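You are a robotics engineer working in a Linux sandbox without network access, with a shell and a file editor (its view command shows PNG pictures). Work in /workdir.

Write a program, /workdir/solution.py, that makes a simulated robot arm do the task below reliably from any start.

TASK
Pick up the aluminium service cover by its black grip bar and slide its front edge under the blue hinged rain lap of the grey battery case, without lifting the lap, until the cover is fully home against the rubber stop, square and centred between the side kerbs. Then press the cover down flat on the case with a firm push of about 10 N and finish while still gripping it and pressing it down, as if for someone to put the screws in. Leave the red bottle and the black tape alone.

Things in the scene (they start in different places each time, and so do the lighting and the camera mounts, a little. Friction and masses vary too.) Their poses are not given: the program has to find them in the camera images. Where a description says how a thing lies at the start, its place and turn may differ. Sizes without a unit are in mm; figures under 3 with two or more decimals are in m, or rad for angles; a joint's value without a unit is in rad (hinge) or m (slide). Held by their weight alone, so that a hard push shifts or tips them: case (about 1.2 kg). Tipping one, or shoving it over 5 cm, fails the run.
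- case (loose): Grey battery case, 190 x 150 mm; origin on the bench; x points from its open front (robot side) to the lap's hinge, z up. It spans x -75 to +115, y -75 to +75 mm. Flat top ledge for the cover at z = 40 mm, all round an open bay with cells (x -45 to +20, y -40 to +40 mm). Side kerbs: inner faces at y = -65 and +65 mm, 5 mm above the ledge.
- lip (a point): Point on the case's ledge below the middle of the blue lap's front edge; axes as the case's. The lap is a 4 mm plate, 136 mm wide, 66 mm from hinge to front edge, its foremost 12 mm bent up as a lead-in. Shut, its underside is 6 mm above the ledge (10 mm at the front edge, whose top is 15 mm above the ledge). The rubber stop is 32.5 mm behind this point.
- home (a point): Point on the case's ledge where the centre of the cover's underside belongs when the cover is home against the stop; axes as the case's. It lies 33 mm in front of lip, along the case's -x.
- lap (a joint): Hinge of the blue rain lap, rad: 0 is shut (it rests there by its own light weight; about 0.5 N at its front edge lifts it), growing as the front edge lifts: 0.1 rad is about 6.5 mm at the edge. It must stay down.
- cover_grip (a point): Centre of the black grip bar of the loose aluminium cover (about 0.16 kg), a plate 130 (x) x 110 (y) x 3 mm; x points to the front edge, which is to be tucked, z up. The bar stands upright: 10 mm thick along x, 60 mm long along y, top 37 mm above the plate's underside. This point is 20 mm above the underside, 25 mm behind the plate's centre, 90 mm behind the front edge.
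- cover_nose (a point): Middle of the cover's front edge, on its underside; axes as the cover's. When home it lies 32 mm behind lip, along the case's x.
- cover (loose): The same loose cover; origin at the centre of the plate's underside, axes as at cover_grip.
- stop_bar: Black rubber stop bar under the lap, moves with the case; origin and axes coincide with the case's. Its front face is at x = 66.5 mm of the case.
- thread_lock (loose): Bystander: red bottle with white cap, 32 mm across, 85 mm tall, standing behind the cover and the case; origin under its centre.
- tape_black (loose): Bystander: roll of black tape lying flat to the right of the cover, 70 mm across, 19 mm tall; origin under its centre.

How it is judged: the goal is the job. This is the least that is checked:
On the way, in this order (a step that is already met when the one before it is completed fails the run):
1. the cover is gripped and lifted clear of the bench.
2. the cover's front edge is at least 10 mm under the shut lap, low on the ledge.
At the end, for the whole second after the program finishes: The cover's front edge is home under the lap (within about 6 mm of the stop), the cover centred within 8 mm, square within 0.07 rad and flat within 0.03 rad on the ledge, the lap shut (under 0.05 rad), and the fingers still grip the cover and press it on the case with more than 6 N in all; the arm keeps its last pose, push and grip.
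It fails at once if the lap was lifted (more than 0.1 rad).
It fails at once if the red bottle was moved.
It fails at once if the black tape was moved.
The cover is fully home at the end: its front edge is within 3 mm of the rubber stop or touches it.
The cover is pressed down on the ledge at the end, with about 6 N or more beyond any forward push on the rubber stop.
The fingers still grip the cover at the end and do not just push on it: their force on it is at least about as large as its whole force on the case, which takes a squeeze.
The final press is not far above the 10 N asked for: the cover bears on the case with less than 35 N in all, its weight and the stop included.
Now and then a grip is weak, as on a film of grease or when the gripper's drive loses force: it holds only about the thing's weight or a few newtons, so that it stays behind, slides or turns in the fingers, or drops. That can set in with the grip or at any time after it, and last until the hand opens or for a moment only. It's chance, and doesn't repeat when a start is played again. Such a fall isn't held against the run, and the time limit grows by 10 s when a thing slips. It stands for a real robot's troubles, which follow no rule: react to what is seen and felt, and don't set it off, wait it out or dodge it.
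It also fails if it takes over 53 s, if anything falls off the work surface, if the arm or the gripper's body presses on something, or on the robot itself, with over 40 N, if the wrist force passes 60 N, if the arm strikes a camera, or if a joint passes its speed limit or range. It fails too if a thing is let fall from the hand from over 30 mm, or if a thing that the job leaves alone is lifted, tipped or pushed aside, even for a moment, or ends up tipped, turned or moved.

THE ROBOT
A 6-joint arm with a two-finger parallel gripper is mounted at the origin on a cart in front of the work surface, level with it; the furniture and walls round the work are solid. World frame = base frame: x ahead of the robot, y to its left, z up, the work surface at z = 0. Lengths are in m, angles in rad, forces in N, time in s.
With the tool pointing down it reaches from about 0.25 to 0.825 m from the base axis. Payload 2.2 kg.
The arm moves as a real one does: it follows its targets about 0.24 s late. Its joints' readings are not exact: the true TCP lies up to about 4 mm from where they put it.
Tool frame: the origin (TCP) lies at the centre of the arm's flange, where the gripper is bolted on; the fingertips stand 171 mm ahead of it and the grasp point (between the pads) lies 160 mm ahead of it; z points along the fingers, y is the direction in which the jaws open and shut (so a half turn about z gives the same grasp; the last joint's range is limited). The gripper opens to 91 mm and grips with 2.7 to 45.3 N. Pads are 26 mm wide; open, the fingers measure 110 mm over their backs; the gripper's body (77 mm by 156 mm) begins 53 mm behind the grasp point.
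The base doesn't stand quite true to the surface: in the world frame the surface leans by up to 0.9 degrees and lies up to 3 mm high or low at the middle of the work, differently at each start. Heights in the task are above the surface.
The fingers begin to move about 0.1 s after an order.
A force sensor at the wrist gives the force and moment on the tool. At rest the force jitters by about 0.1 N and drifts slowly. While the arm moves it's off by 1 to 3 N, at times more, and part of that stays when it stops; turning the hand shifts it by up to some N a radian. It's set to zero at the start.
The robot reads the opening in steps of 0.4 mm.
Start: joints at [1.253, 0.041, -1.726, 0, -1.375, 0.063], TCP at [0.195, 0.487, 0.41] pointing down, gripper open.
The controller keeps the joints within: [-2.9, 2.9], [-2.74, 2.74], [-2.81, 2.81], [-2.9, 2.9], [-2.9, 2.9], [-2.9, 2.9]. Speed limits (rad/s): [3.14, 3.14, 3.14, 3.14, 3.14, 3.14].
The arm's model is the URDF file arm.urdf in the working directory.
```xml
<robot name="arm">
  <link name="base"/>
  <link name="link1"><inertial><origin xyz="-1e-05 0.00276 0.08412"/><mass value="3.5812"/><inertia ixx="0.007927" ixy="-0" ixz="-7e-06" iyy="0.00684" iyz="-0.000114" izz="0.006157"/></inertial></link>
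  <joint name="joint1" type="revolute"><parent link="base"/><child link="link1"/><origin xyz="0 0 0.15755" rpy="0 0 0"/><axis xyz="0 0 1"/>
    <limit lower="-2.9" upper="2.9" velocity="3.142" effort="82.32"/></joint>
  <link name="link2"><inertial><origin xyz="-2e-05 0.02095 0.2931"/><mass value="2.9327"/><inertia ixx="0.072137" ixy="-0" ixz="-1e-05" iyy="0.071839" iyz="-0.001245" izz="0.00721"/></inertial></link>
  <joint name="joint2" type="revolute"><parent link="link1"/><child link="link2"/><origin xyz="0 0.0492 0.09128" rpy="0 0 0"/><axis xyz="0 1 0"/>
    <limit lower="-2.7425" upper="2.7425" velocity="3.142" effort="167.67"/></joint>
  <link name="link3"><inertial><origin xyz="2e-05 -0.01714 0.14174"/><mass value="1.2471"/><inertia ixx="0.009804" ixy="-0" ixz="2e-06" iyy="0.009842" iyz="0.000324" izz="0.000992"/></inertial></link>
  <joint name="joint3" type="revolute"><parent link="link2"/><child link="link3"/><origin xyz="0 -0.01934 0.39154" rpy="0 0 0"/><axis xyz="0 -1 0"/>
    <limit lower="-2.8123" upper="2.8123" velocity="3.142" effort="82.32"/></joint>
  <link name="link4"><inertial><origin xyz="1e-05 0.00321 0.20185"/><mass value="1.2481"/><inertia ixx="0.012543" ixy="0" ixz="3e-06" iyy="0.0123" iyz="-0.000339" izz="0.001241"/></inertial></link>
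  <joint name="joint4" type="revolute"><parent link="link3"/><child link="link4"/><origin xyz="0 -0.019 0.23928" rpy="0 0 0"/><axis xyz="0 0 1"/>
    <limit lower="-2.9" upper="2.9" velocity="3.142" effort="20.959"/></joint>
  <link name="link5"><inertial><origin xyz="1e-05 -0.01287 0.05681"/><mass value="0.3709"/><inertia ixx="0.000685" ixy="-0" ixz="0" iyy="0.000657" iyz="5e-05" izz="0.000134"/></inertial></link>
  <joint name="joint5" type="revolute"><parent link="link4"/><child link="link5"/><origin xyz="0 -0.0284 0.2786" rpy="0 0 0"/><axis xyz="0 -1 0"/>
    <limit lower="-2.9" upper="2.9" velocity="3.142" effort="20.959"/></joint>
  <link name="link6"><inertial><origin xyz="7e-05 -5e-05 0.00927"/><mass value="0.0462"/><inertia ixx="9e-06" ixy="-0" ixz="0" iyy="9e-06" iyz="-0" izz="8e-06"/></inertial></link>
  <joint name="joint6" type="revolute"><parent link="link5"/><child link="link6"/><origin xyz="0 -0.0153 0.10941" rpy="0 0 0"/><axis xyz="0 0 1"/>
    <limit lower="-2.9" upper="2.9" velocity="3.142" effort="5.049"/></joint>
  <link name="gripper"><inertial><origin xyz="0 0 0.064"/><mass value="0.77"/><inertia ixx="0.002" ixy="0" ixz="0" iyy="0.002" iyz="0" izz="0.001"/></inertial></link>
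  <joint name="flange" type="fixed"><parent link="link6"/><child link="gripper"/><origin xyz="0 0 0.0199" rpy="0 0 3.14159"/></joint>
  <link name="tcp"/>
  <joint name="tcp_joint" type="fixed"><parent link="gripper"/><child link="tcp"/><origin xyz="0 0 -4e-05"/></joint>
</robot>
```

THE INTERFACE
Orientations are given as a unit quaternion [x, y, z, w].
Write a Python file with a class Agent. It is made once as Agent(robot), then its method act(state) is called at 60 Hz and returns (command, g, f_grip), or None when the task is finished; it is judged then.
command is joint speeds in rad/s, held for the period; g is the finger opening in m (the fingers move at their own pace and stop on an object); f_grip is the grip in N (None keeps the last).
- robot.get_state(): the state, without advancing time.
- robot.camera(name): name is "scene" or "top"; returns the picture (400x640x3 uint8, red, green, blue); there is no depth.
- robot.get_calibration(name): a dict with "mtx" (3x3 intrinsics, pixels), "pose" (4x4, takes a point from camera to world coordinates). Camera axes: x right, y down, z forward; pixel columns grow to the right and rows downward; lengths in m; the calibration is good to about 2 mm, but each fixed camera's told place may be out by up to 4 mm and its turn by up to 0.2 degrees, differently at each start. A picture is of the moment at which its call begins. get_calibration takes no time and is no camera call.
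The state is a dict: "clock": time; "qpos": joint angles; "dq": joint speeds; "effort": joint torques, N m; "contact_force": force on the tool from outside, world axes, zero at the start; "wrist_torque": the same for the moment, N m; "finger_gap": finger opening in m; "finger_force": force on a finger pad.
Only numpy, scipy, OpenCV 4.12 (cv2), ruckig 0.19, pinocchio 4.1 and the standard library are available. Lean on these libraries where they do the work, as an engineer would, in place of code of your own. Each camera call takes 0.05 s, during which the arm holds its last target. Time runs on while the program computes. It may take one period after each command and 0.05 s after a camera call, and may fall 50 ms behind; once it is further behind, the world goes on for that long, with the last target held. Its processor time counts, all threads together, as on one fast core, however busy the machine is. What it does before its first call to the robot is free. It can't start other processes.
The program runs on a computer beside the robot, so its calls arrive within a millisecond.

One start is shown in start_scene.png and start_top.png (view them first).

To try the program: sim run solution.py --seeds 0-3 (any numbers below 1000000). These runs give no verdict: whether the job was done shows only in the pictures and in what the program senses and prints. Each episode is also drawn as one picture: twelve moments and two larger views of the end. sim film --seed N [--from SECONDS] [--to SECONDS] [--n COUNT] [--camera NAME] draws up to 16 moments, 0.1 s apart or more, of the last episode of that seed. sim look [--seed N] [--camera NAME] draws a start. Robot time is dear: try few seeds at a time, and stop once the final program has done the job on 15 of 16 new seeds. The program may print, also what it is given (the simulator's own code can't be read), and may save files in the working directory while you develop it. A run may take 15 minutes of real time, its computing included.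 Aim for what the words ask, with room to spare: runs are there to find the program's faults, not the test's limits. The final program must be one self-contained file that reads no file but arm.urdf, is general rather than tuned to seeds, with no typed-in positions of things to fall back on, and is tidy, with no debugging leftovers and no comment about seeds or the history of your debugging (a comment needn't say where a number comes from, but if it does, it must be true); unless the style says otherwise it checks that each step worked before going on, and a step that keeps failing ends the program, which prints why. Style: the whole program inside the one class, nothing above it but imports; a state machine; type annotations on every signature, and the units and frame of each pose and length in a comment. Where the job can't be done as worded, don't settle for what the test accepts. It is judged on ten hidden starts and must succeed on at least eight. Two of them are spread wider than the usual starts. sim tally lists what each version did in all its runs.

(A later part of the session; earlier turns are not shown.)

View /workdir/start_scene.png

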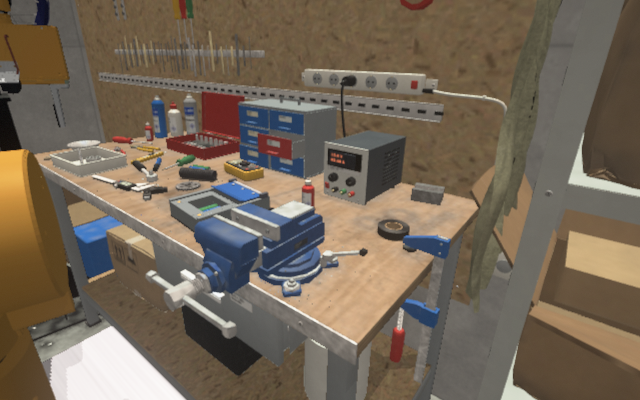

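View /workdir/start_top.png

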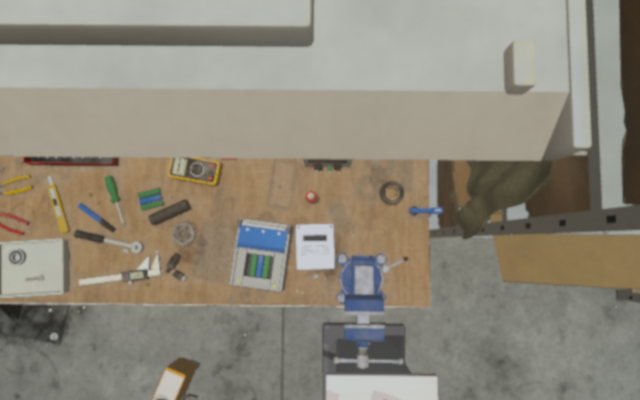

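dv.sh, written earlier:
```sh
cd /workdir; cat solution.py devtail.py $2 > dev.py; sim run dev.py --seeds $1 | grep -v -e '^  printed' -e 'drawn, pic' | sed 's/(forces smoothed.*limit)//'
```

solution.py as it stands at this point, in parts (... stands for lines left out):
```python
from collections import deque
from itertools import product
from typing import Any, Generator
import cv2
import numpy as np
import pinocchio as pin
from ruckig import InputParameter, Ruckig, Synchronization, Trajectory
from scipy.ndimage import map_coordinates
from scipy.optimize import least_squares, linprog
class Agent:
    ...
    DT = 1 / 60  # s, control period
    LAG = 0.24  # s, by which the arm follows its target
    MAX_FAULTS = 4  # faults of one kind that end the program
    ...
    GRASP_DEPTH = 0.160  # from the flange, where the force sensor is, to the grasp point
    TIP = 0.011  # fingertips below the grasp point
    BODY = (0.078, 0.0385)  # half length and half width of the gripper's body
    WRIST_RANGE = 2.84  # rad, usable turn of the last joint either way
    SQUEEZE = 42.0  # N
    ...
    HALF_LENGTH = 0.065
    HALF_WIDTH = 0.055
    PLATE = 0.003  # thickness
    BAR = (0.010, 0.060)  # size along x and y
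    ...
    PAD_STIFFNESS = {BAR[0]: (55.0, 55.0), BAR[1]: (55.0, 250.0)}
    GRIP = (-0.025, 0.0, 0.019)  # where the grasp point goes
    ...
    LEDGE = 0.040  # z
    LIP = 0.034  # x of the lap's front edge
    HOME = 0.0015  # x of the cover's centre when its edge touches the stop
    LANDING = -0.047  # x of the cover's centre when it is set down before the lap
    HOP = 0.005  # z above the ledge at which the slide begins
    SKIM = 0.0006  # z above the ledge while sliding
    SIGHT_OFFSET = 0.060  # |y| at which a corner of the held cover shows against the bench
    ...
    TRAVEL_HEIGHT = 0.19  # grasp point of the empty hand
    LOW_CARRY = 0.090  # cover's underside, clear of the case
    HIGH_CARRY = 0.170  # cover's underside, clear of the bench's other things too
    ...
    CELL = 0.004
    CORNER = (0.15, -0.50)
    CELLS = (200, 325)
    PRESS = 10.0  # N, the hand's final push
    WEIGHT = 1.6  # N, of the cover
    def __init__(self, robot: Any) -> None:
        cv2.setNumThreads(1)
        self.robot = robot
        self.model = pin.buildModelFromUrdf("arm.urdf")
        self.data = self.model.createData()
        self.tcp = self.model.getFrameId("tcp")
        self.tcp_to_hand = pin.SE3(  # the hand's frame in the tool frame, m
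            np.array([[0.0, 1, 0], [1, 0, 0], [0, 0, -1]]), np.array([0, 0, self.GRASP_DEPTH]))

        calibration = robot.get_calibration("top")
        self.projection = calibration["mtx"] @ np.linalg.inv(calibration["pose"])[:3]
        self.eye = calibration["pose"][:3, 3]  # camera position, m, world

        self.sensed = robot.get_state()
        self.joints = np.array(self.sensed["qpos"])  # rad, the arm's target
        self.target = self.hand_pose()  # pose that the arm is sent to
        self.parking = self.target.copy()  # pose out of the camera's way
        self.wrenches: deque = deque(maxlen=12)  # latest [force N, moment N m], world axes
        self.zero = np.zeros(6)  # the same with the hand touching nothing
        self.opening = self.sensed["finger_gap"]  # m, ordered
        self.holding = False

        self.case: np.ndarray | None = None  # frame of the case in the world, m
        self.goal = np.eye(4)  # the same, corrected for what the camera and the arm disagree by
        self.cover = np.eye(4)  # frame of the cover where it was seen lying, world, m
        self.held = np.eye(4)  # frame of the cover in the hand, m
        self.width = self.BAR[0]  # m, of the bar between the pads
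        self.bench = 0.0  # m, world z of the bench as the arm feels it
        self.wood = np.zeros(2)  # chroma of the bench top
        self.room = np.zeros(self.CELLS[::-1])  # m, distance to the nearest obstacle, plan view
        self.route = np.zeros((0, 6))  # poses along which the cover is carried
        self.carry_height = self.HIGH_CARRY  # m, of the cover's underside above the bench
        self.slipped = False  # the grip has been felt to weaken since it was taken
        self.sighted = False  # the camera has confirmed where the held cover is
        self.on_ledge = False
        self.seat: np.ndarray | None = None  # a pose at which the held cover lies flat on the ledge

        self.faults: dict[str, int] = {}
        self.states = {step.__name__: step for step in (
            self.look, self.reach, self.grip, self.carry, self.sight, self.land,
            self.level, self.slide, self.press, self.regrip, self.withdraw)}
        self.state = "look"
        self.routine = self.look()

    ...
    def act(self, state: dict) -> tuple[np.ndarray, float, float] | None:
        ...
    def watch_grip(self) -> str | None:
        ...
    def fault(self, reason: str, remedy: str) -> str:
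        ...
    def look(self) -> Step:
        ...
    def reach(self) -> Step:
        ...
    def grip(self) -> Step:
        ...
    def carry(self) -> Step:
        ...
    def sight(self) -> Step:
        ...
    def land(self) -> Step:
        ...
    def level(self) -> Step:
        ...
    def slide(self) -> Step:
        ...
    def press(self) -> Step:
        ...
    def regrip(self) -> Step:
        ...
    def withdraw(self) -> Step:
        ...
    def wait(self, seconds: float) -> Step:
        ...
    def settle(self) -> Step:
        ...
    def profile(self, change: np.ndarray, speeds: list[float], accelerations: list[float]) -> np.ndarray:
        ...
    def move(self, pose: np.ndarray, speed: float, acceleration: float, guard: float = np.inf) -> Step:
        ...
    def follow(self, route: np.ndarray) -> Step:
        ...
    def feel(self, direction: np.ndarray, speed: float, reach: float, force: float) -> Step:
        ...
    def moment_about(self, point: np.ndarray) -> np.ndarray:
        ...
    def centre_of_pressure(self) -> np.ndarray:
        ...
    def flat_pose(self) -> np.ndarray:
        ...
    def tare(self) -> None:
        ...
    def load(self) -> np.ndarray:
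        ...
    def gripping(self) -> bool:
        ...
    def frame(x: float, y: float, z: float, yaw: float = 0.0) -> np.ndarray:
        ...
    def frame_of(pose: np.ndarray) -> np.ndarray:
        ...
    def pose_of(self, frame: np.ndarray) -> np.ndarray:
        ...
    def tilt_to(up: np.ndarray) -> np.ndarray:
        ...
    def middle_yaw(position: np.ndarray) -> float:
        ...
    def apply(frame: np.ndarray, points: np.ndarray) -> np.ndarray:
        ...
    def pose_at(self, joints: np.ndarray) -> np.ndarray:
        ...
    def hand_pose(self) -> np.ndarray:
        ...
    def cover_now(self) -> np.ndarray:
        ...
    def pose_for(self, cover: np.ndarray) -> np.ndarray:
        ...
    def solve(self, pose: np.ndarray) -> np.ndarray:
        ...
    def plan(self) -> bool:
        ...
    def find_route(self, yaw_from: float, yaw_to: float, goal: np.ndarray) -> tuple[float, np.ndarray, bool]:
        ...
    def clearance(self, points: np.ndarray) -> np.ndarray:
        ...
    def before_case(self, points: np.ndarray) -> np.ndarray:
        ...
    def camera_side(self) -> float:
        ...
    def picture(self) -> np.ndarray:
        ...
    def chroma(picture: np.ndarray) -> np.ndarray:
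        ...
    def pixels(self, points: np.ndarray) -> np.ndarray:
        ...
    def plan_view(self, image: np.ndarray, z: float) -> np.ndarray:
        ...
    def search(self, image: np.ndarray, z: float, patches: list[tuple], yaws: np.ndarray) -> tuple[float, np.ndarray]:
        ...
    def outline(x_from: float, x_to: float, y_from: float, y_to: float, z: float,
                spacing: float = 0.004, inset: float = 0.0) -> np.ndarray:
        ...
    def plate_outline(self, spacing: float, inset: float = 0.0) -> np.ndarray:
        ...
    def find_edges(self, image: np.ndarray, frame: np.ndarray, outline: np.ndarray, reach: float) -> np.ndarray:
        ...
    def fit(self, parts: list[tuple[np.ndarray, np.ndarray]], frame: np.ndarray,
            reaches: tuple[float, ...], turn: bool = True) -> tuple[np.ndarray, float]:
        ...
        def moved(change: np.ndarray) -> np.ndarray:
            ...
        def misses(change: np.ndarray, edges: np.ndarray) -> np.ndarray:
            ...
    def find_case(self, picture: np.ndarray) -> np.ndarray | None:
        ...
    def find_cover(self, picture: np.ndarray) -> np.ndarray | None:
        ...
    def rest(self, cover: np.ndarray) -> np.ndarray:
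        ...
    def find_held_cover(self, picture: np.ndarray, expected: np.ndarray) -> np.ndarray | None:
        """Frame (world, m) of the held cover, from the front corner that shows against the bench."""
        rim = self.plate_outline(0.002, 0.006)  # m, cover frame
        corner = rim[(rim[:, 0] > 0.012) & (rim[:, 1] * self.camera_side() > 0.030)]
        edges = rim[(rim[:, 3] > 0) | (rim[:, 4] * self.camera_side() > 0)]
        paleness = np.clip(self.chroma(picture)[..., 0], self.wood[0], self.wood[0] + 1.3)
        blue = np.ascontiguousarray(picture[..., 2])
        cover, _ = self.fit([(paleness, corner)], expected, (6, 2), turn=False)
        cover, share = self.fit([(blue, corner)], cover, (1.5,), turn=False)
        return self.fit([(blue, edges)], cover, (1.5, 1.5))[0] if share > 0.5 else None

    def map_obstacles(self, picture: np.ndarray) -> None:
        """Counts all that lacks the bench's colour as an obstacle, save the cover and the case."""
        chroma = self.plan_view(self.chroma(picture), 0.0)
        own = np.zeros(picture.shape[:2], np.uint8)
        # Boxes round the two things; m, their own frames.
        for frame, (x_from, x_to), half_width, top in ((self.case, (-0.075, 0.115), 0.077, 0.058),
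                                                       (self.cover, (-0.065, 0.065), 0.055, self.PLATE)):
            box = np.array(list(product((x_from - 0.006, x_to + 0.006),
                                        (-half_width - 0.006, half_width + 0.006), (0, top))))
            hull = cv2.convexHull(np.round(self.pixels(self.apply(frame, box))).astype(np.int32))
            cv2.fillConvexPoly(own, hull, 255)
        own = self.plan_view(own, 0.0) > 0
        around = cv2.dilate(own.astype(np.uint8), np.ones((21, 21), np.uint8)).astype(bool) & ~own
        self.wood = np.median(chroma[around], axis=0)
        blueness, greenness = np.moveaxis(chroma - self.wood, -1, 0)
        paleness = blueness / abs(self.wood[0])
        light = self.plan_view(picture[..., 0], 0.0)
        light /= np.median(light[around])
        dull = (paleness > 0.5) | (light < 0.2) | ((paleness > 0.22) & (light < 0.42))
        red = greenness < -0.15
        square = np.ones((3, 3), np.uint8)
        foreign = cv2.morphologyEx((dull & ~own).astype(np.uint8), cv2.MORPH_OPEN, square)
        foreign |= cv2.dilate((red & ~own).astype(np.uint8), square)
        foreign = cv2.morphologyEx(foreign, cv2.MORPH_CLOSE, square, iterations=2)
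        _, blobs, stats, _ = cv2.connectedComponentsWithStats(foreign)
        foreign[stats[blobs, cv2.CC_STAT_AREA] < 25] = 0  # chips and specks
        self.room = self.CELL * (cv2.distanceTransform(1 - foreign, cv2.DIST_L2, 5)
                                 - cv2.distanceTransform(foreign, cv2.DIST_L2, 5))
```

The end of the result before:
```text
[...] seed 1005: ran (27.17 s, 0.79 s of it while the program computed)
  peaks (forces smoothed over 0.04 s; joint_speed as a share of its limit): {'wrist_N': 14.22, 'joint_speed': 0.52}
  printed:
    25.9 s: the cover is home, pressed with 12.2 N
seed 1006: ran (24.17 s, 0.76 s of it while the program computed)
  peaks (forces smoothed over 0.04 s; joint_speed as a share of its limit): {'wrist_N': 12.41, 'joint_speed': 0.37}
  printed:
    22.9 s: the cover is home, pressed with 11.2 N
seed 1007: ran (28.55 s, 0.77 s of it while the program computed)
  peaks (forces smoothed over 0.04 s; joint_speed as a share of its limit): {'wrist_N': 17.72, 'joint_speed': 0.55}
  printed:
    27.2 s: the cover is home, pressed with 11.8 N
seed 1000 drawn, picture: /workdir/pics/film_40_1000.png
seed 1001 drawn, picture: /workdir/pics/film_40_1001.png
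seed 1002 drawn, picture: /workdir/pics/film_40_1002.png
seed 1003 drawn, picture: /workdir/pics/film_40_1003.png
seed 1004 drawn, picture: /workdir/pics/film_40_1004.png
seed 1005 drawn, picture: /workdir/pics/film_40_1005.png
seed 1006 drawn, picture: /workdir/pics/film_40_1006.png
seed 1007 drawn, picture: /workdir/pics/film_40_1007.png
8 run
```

```bash
cd /workdir; sim film --seed 1002 --from 9 --to 17 --n 8 --camera scene; sim film --seed 1003 --from 9 --to 17 --n 8 --camera scene;sim film --seed 1002 --from 11 --to 12.5 --n 4 --camera top; sim film --seed 1003 --from 11.5 --to 13 --n 4 --camera top; ls -t pics | head -4
```

```text
picture: /workdir/pics/part_0_1002.png
picture: /workdir/pics/part_1_1003.png
picture: /workdir/pics/part_2_1002.png
picture: /workdir/pics/part_3_1003.png
part_3_1003.png
part_2_1002.png
part_1_1003.png
part_0_1002.png
```

View /workdir/pics/part_0_1002.png

View /workdir/pics/part_1_1003.png

View /workdir/pics/part_2_1002.png

View /workdir/pics/part_3_1003.png

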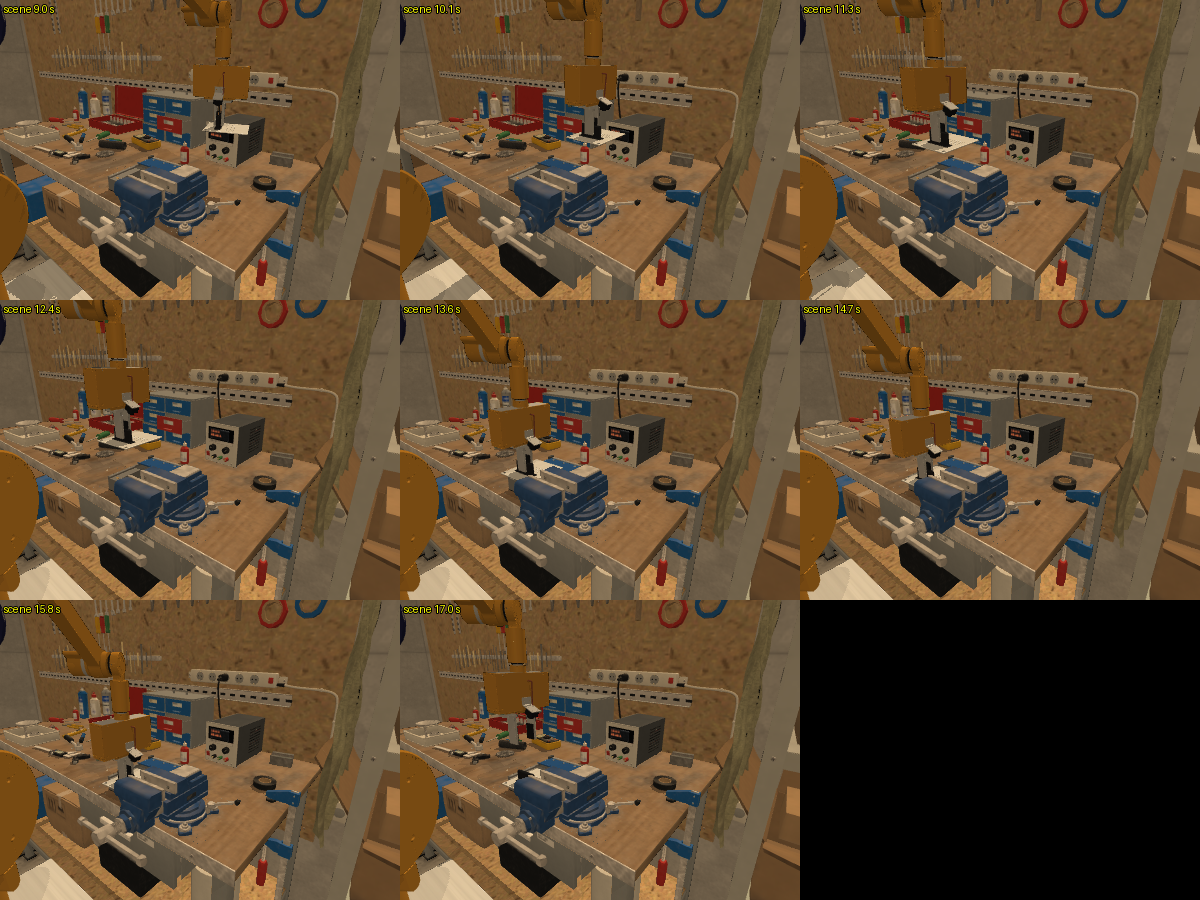

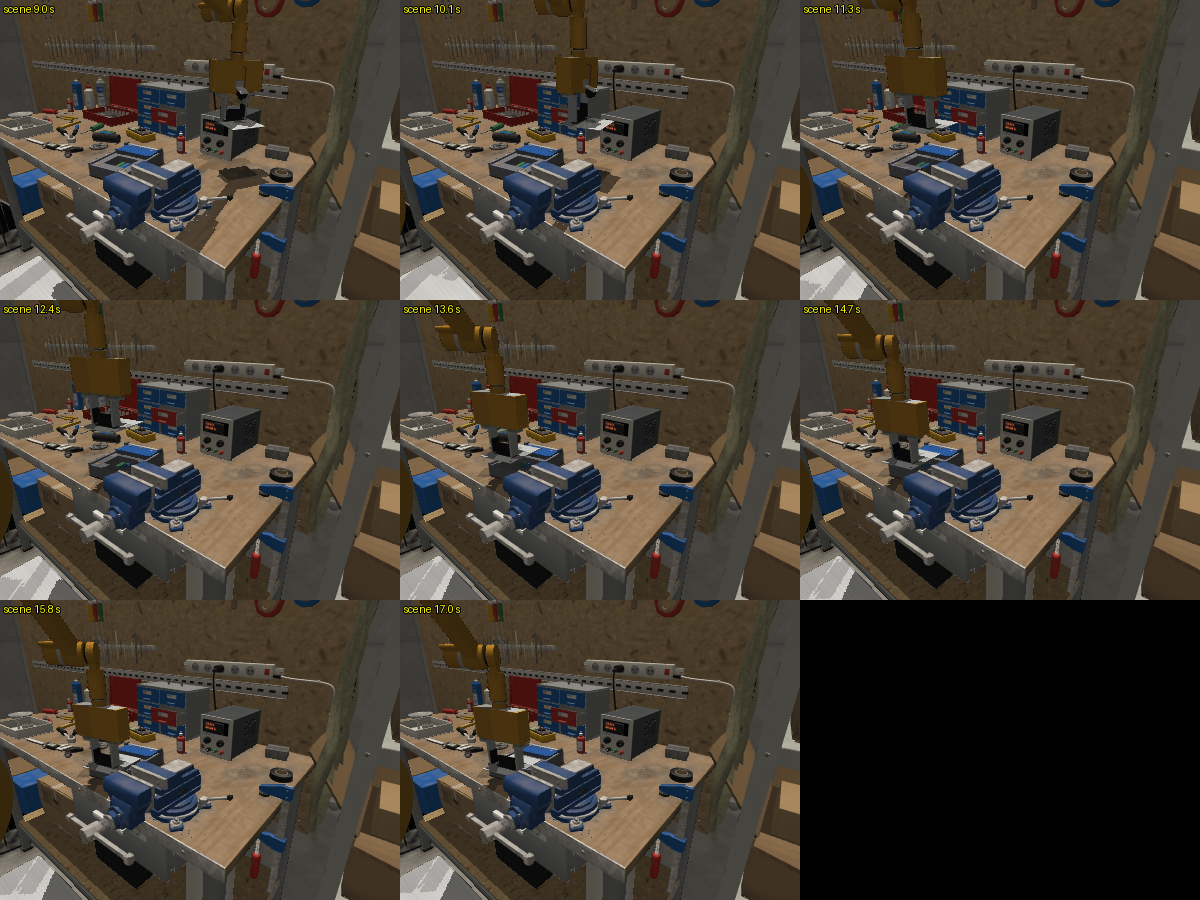

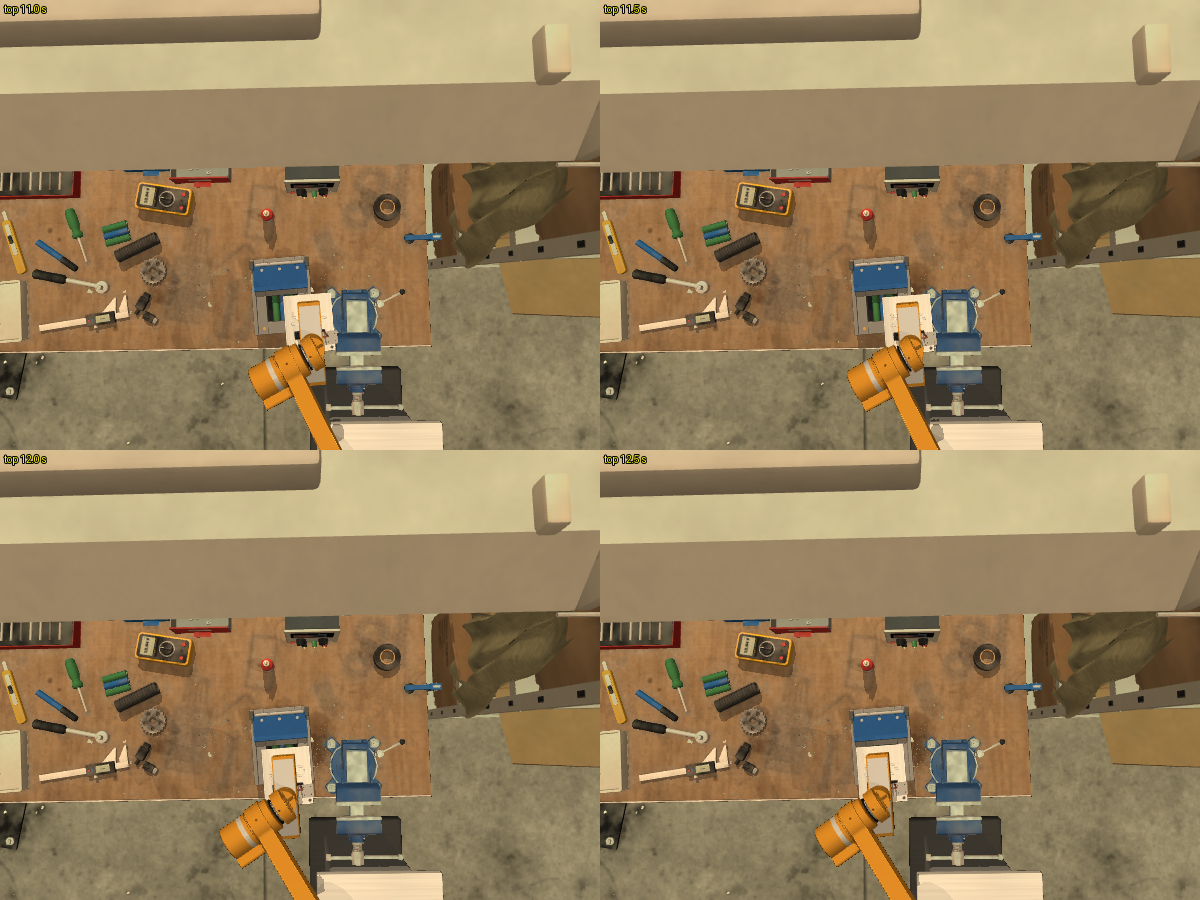

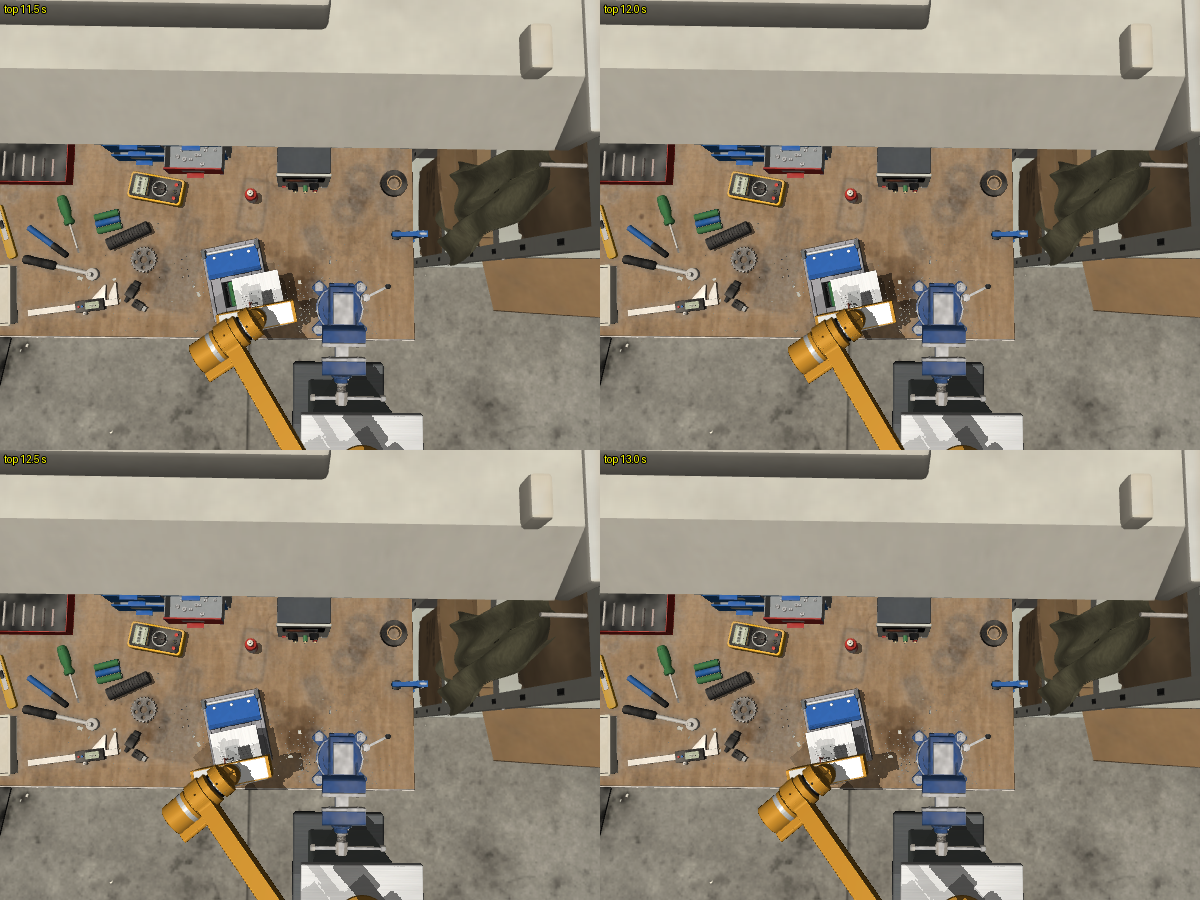

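```bash
cd /workdir; cat > stop.py <<'E'

Dev=Agent
class Agent(Dev):
    def land(s):
        yield
        return 'done'
E
bash dv.sh 1002,1003,136,42 stop.py
cat > t6.py <<'E'
import pickle,glob,sys,cv2,numpy as np
from solution import Agent
ims=[]
for f in sorted(glob.glob('d/r_*')):
    log,pics,cal,notes,case=pickle.load(open(f,'rb'))
    class Rb:
        def get_state(s):return {'qpos':np.array([1.253,0.041,-1.726,0,-1.375,0.063]),'finger_gap':.09,'clock':0}
        def get_calibration(s,n):return cal
    class A(Agent):
        def fit(s,*a,**k):r=super().fit(*a,**k);s.sh.append(r[1]);return r
    a=A(Rb());a.sh=[];lin=lambda im:((im.astype(np.float32)+4)/259)**2.2
    p0=lin(pics[0][2]);a.case=a.find_case(p0);a.cover=a.find_cover(p0);a.map_obstacles(p0)
    for p,(e,s) in list(zip([p for p in pics if p[0]=='sight'],notes))[:2]:
        a.sh=[];r=a.find_held_cover(lin(p[2]),e);sh=np.round(a.sh,2);d=lambda T:None if T is None else np.round((np.linalg.inv(e)@T)[:2,3]*1e3,1)
        bad=0
        if r is not None:
          for dx,dy in((.007,.007),(-.007,.007),(.007,-.007),(-.007,-.007)):
            q=a.find_held_cover(lin(p[2]),r@a.frame(dx,dy,0));bad+=1 if q is None else 10*(np.linalg.norm((q-r)[:3,3])>.0025)
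        print(f[-10:],'z %.2f'%e[2,3],d(s),d(r),sh,bad)
        u=a.pixels(e[:3,3]).astype(int)-36;im=cv2.resize(p[2][u[1]:u[1]+72,u[0]:u[0]+72,::-1],None,fx=6,fy=6,interpolation=cv2.INTER_CUBIC)
        q=(a.pixels(a.apply(e if r is None else r,np.array([[.065,.055,.003],[.065,-.055,.003],[-.065,-.055,.003],[-.065,.055,.003]])))-u+.5)*6-.5
        cv2.polylines(im,[q.round().astype(np.int32)],True,(0,0,255) if r is None else (0,255,0),1);ims.append(im)
ims=ims[-8:];cv2.imwrite('z2.png',np.vstack([np.hstack(ims[:4]),np.hstack(ims[4:])]))
E
OMP_NUM_THREADS=1 python3 t6.py
```

View /workdir/z2.png

```text
seed 1002: ran (12.54 s, 0.76 s of it while the program computed)
  peaks : {'wrist_N': 10.04, 'joint_speed': 0.47}
    1799216500051.pkl
    sight None bench 4.3 w 0.01 h 0.17
seed 1003: ran (12.98 s, 0.75 s of it while the program computed)
  peaks : {'wrist_N': 8.27, 'joint_speed': 0.41}
    1799216499913.pkl
    sight None bench 2.6 w 0.06 h 0.17
seed 136: ran (13.11 s, 0.78 s of it while the program computed)
  peaks : {'wrist_N': 11.27, 'joint_speed': 0.46}
    1799216501070.pkl
    sight [0.1 6.1] bench 1.3 w 0.01 h 0.17
seed 42: ran (12.42 s, 0.72 s of it while the program computed)
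  peaks : {'wrist_N': 13.34, 'joint_speed': 0.8}
    1799216501234.pkl
    sight [-1.5 -3.3] bench 4.3 w 0.01 h 0.17
4 run
831221.pkl z 0.08 [1.8 0.2] [1.4 0.3] [0.97 1.   0.98] 0
831221.pkl z 0.08 [1.8 0.1] [1.2 1.2] [1.   0.97 0.78] 0
831361.pkl z 0.08 [ 2.2 -0.1] [ 2. -0.] [0.97 1.   0.88] 0
831361.pkl z 0.08 [2.  0.3] [1.3 0.2] [1.   0.78 0.79] 0
831745.pkl z 0.08 [-2.9  4.9] [-2.9  5.1] [1.   1.   0.75] 0
831745.pkl z 0.08 [-2.7 -0.1] [-2.6  0. ] [1.   1.   0.75] 0
832434.pkl z 0.08 [-2.9 -2.9] [-3.6 -2.7] [1.   0.86 0.74] 0
832434.pkl z 0.08 [ 3.8 -2.7] [ 1.7 -4.5] [1.   0.86 0.74] 0
100952.pkl z 0.09 [1.6 0.4] [1.2 0.7] [0.97 1.   0.98] 0
101048.pkl z 0.09 [-2.6 -3. ] [-3.3 -2.7] [1.   0.81 0.74] 0
185797.pkl z 0.09 [-2.7 -3. ] [-3.4 -2.5] [1.   0.73 0.75] 0
186113.pkl z 0.09 [1.7 0.3] [1.2 0.7] [0.97 1.   0.98] 0
188140.pkl z 0.09 [-5.7 -7.6] [-5.3 -7.3] [1. 1. 1.] 0
188827.pkl z 0.09 [-1.2  2. ] [-2.5  1.9] [1. 1. 1.] 0
256556.pkl z 0.09 [ 2.2 -3.9] [ 2.2 -4. ] [1.   1.   0.79] 0
256616.pkl z 0.17 [ 2.4 -1.2] [ 1.  -2.8] [0.38 0.78 0.62] 0
256640.pkl z 0.09 [7.3 1. ] [7.2 0. ] [0.97 1.   0.96] 0
256753.pkl z 0.09 [-0.6 -1.2] [-0.8 -0.8] [1. 1. 1.] 0
275494.pkl z 0.09 [-1.9 -1.9] [-2.  -2.3] [1.   1.   0.78] 0
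367287.pkl z 0.09 [-1.9 -1.9] [-2.  -2.4] [1.   1.   0.78] 0
367311.pkl z 0.09 [ 2.4 -3.9] [ 2.3 -4.1] [1.   1.   0.79] 0
367930.pkl z 0.17 [ 2.3 -1.2] [ 1.  -2.7] [0.41 0.78 0.62] 0
369332.pkl z 0.09 [-1.9 -0.1] [-2.  -0.8] [1.   1.   0.72] 0
474685.pkl z 0.09 [ 1.8 -0.2] [ 1.8 -0.1] [1.   0.86 0.79] 0
524383.pkl z 0.09 [-2.2  0.5] [-2.2  0.5] [1.   1.   0.75] 0
562151.pkl z 0.09 [-0.7  0.2] [-0.7  0.2] [1.   0.81 0.73] 0
598011.pkl z 0.09 [-2.  -3.9] [-2. -4.] [1.   1.   0.78] 0
299954.pkl z 0.09 [-6.1 -0.2] [-6.1 -0.2] [1. 1. 1.] 0
299961.pkl z 0.09 [-2.7 -3.5] [-2.7 -3.5] [1. 1. 1.] 0
300024.pkl z 0.09 [-6.3 -4.7] [-6.3 -4.7] [0.97 0.89 0.93] 0
300167.pkl z 0.09 [-3.8  5.2] [-3.8  5.2] [1.   1.   0.78] 0
317771.pkl z 0.09 [ 7. -4.] [ 7. -4.] [1.   1.   0.78] 0
319693.pkl z 0.09 [4.9 0.7] [4.9 0.7] [1.   1.   0.99] 0
499913.pkl z 0.17 None None [0.73 0.35] 0
500051.pkl z 0.17 None None [0. 0.] 0
501070.pkl z 0.17 [0.1 6.1] [0.1 6.1] [1.  1.  0.7] 0
501234.pkl z 0.17 [-1.5 -3.3] [-1.5 -3.3] [0.62 0.86 1.  ] 10
```

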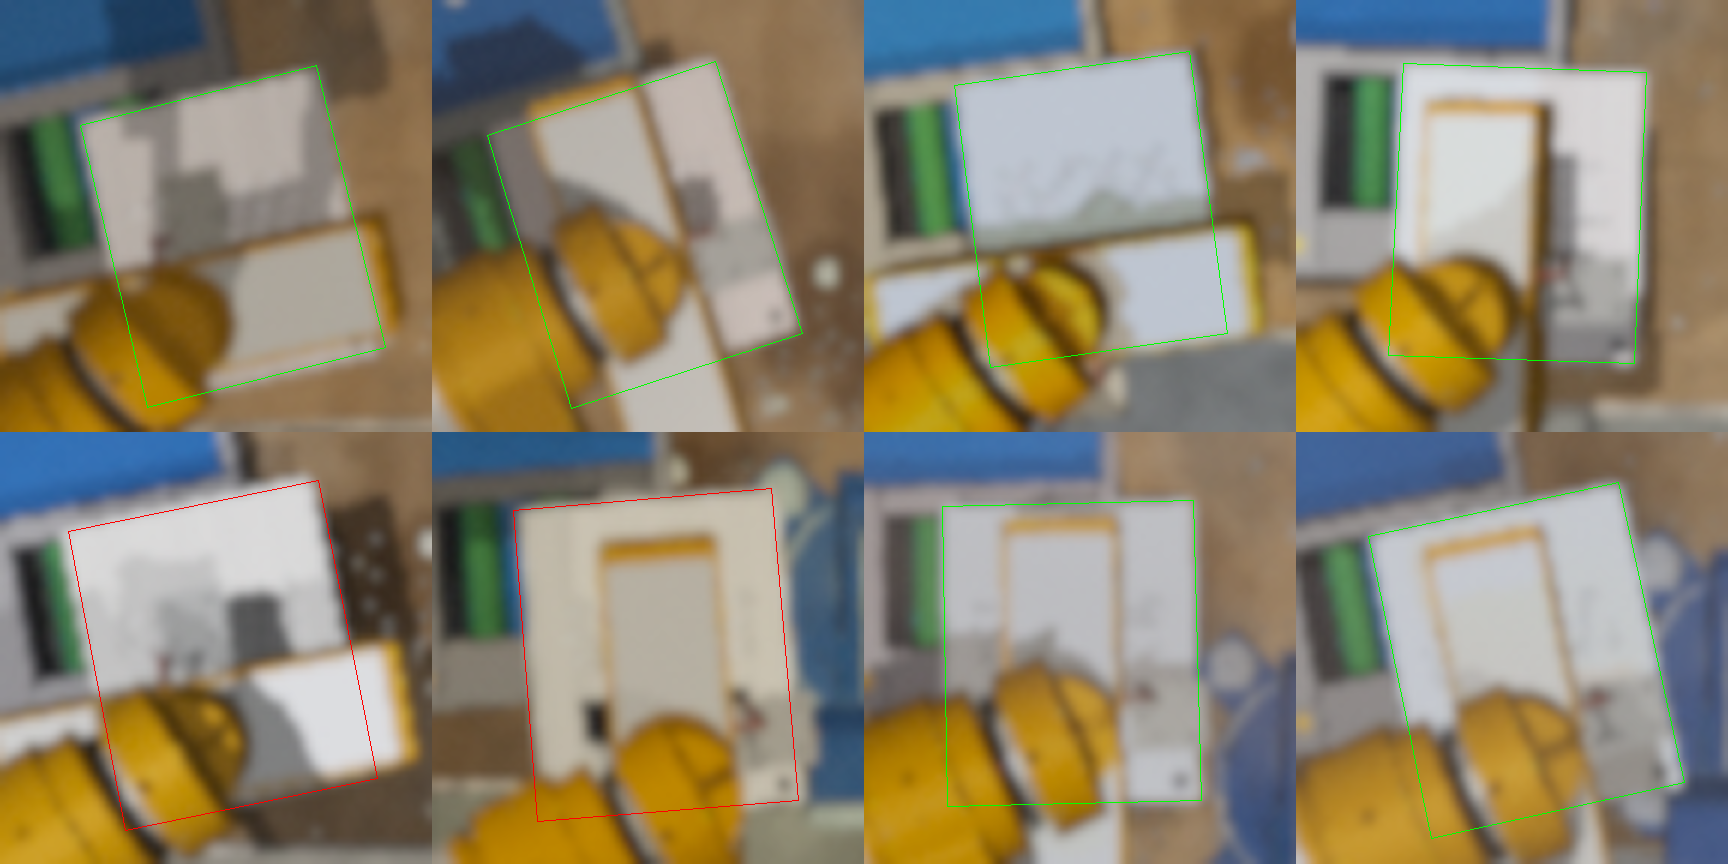

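```bash
cd /workdir; python3 - <<'E'
exec(open('ed.py').read())
between('        """Frame (world, m) of the held cover','    def map_obstacles','''        """Frame (world, m) of the held cover, from the edges that the hand leaves in view.

        The plate is both lighter and greyer than what lies round it; the hand's shadow on it is only darker.
        """
        rim = self.plate_outline(0.002, 0.006)  # m, cover frame
        front, aside = rim[:, 3] > 0, rim[:, 1] * self.camera_side()
        visible = rim[(rim[:, 0] > 0.012) & (~front | (aside > 0.020))]
        white = picture.min(axis=2)
        cues = cv2.merge([np.log(white + 0.004), np.log((white + 0.004) / (picture.max(axis=2) + 0.004))])
        steps = np.arange(-0.018, 0.0181, 0.0012)
        shifts = np.array(list(product(steps, steps, [0.0])))  # m, cover frame
        inside, outside = (cv2.remap(cues, self.pixels(self.apply(
            expected, shifts[:, None] + visible[:, :3] + across * visible[:, 3:])).astype(np.float32),
            None, cv2.INTER_LINEAR) for across in (-0.003, 0.005))
        best = np.clip(inside - outside, 0, 1).sum(axis=(1, 2)).argmax()
        cover, share = self.fit([(white, visible)], expected @ self.frame(*shifts[best]), (2, 1.5), turn=False)
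        if share < 0.4:
            return None
        long_edges = rim[front | (aside > 0.050) | (rim[:, 0] > 0.012)]
        return self.fit([(white, long_edges)], cover, (1.5, 1.5))[0]

''')
rep("        self.wood = np.zeros(2)  # chroma of the bench top\n","")
s=s.replace("self.wood","wood")
save()
E
sed -i 's/d(s),d(r),sh,bad)/d(s),d(r),sh,bad,"yaw %.3f"%np.arctan2(*(np.linalg.inv(e)@r)[[1,0],0]) if r is not None else 0)/' t6.py; OMP_NUM_THREADS=1 python3 t6.py
```

View /workdir/z2.png

```text
831221.pkl z 0.08 [1.8 0.2] [1.5 0.3] [1.   0.97] 0 yaw -0.001
831221.pkl z 0.08 [1.8 0.1] [1.1 1.8] [1.  0.9] 0 yaw -0.028
831361.pkl z 0.08 [ 2.2 -0.1] [1.9 0.2] [0.99 0.9 ] 0 yaw 0.011
831361.pkl z 0.08 [2.  0.3] [1.3 0.7] [0.99 0.82] 0 yaw 0.014
831745.pkl z 0.08 [-2.9  4.9] [-3.   5.3] [1.   0.79] 0 yaw 0.003
831745.pkl z 0.08 [-2.7 -0.1] [-3.   0.4] [1.   0.79] 0 yaw 0.005
832434.pkl z 0.08 [-2.9 -2.9] [-3.6 -2.3] [0.99 0.79] 0 yaw 0.007
832434.pkl z 0.08 [ 3.8 -2.7] [ 1.7 -4.2] [1.   0.79] 0 yaw 0.052
100952.pkl z 0.09 [1.6 0.4] [1.2 0.7] [0.99 0.97] 0 yaw -0.005
101048.pkl z 0.09 [-2.6 -3. ] [-3.3 -2.3] [0.99 0.79] 0 yaw 0.007
185797.pkl z 0.09 [-2.7 -3. ] [-3.4 -2.2] [0.99 0.79] 0 yaw 0.006
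186113.pkl z 0.09 [1.7 0.3] [1.2 0.7] [0.99 0.97] 0 yaw -0.004
188140.pkl z 0.09 [-5.7 -7.6] [-5.  -7.5] [0.93 0.96] 0 yaw 0.000
188827.pkl z 0.09 [-1.2  2. ] [-2.6  1.4] [0.72 0.86] 0 yaw 0.003
256556.pkl z 0.09 [ 2.2 -3.9] [ 2.2 -3.8] [1.   0.83] 0 yaw 0.006
256616.pkl z 0.17 [ 2.4 -1.2] [ 1.2 -3.5] [0.88 0.79] 0 yaw 0.044
256640.pkl z 0.09 [7.3 1. ] [ 7.4 -0.2] [1.   0.84] 0 yaw 0.026
256753.pkl z 0.09 [-0.6 -1.2] [-0.8 -0.6] [1. 1.] 0 yaw 0.001
275494.pkl z 0.09 [-1.9 -1.9] [-2.  -2.5] [1.   0.82] 0 yaw 0.015
367287.pkl z 0.09 [-1.9 -1.9] [-1.9 -2.5] [1.   0.82] 0 yaw 0.015
367311.pkl z 0.09 [ 2.4 -3.9] [ 2.3 -3.8] [1.   0.83] 0 yaw 0.006
367930.pkl z 0.17 [ 2.3 -1.2] [ 1.2 -3.5] [0.88 0.79] 0 yaw 0.044
369332.pkl z 0.09 [-1.9 -0.1] [-1.9 -0.9] [1.   0.76] 0 yaw 0.020
474685.pkl z 0.09 [ 1.8 -0.2] [1.8 0.4] [1.   0.83] 0 yaw 0.006
524383.pkl z 0.09 [-2.2  0.5] [-1.9  0.5] [1.  0.8] 0 yaw -0.001
562151.pkl z 0.09 [-0.7  0.2] [-0.7  0.5] [1.   0.78] 0 yaw 0.000
598011.pkl z 0.09 [-2.  -3.9] [-1.9 -3.9] [1.   0.83] 0 yaw 0.023
299954.pkl z 0.09 [-6.1 -0.2] [-6.1 -0.1] [1. 1.] 0 yaw 0.004
299961.pkl z 0.09 [-2.7 -3.5] [-2.7 -3.7] [0.99 0.99] 0 yaw 0.004
300024.pkl z 0.09 [-6.3 -4.7] [-6.3 -4.3] [0.93 0.91] 0 yaw 0.028
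300167.pkl z 0.09 [-3.8  5.2] [-3.8  5.2] [1.   0.82] 0 yaw -0.001
317771.pkl z 0.09 [ 7. -4.] [ 7.4 -4.5] [1.   0.71] 0 yaw 0.010
319693.pkl z 0.09 [4.9 0.7] [4.9 0.8] [1.   0.88] 0 yaw -0.012
499913.pkl z 0.17 None [2.2 2.5] [1.   0.82] 0 yaw 0.014
500051.pkl z 0.17 None [ 0.1 -2.4] [0.74 0.77] 0 yaw 0.006
501070.pkl z 0.17 [0.1 6.1] [0.1 6.3] [1.   0.77] 0 yaw 0.007
501234.pkl z 0.17 [-1.5 -3.3] [-1.5 -3.4] [1. 1.] 0 yaw 0.010
```

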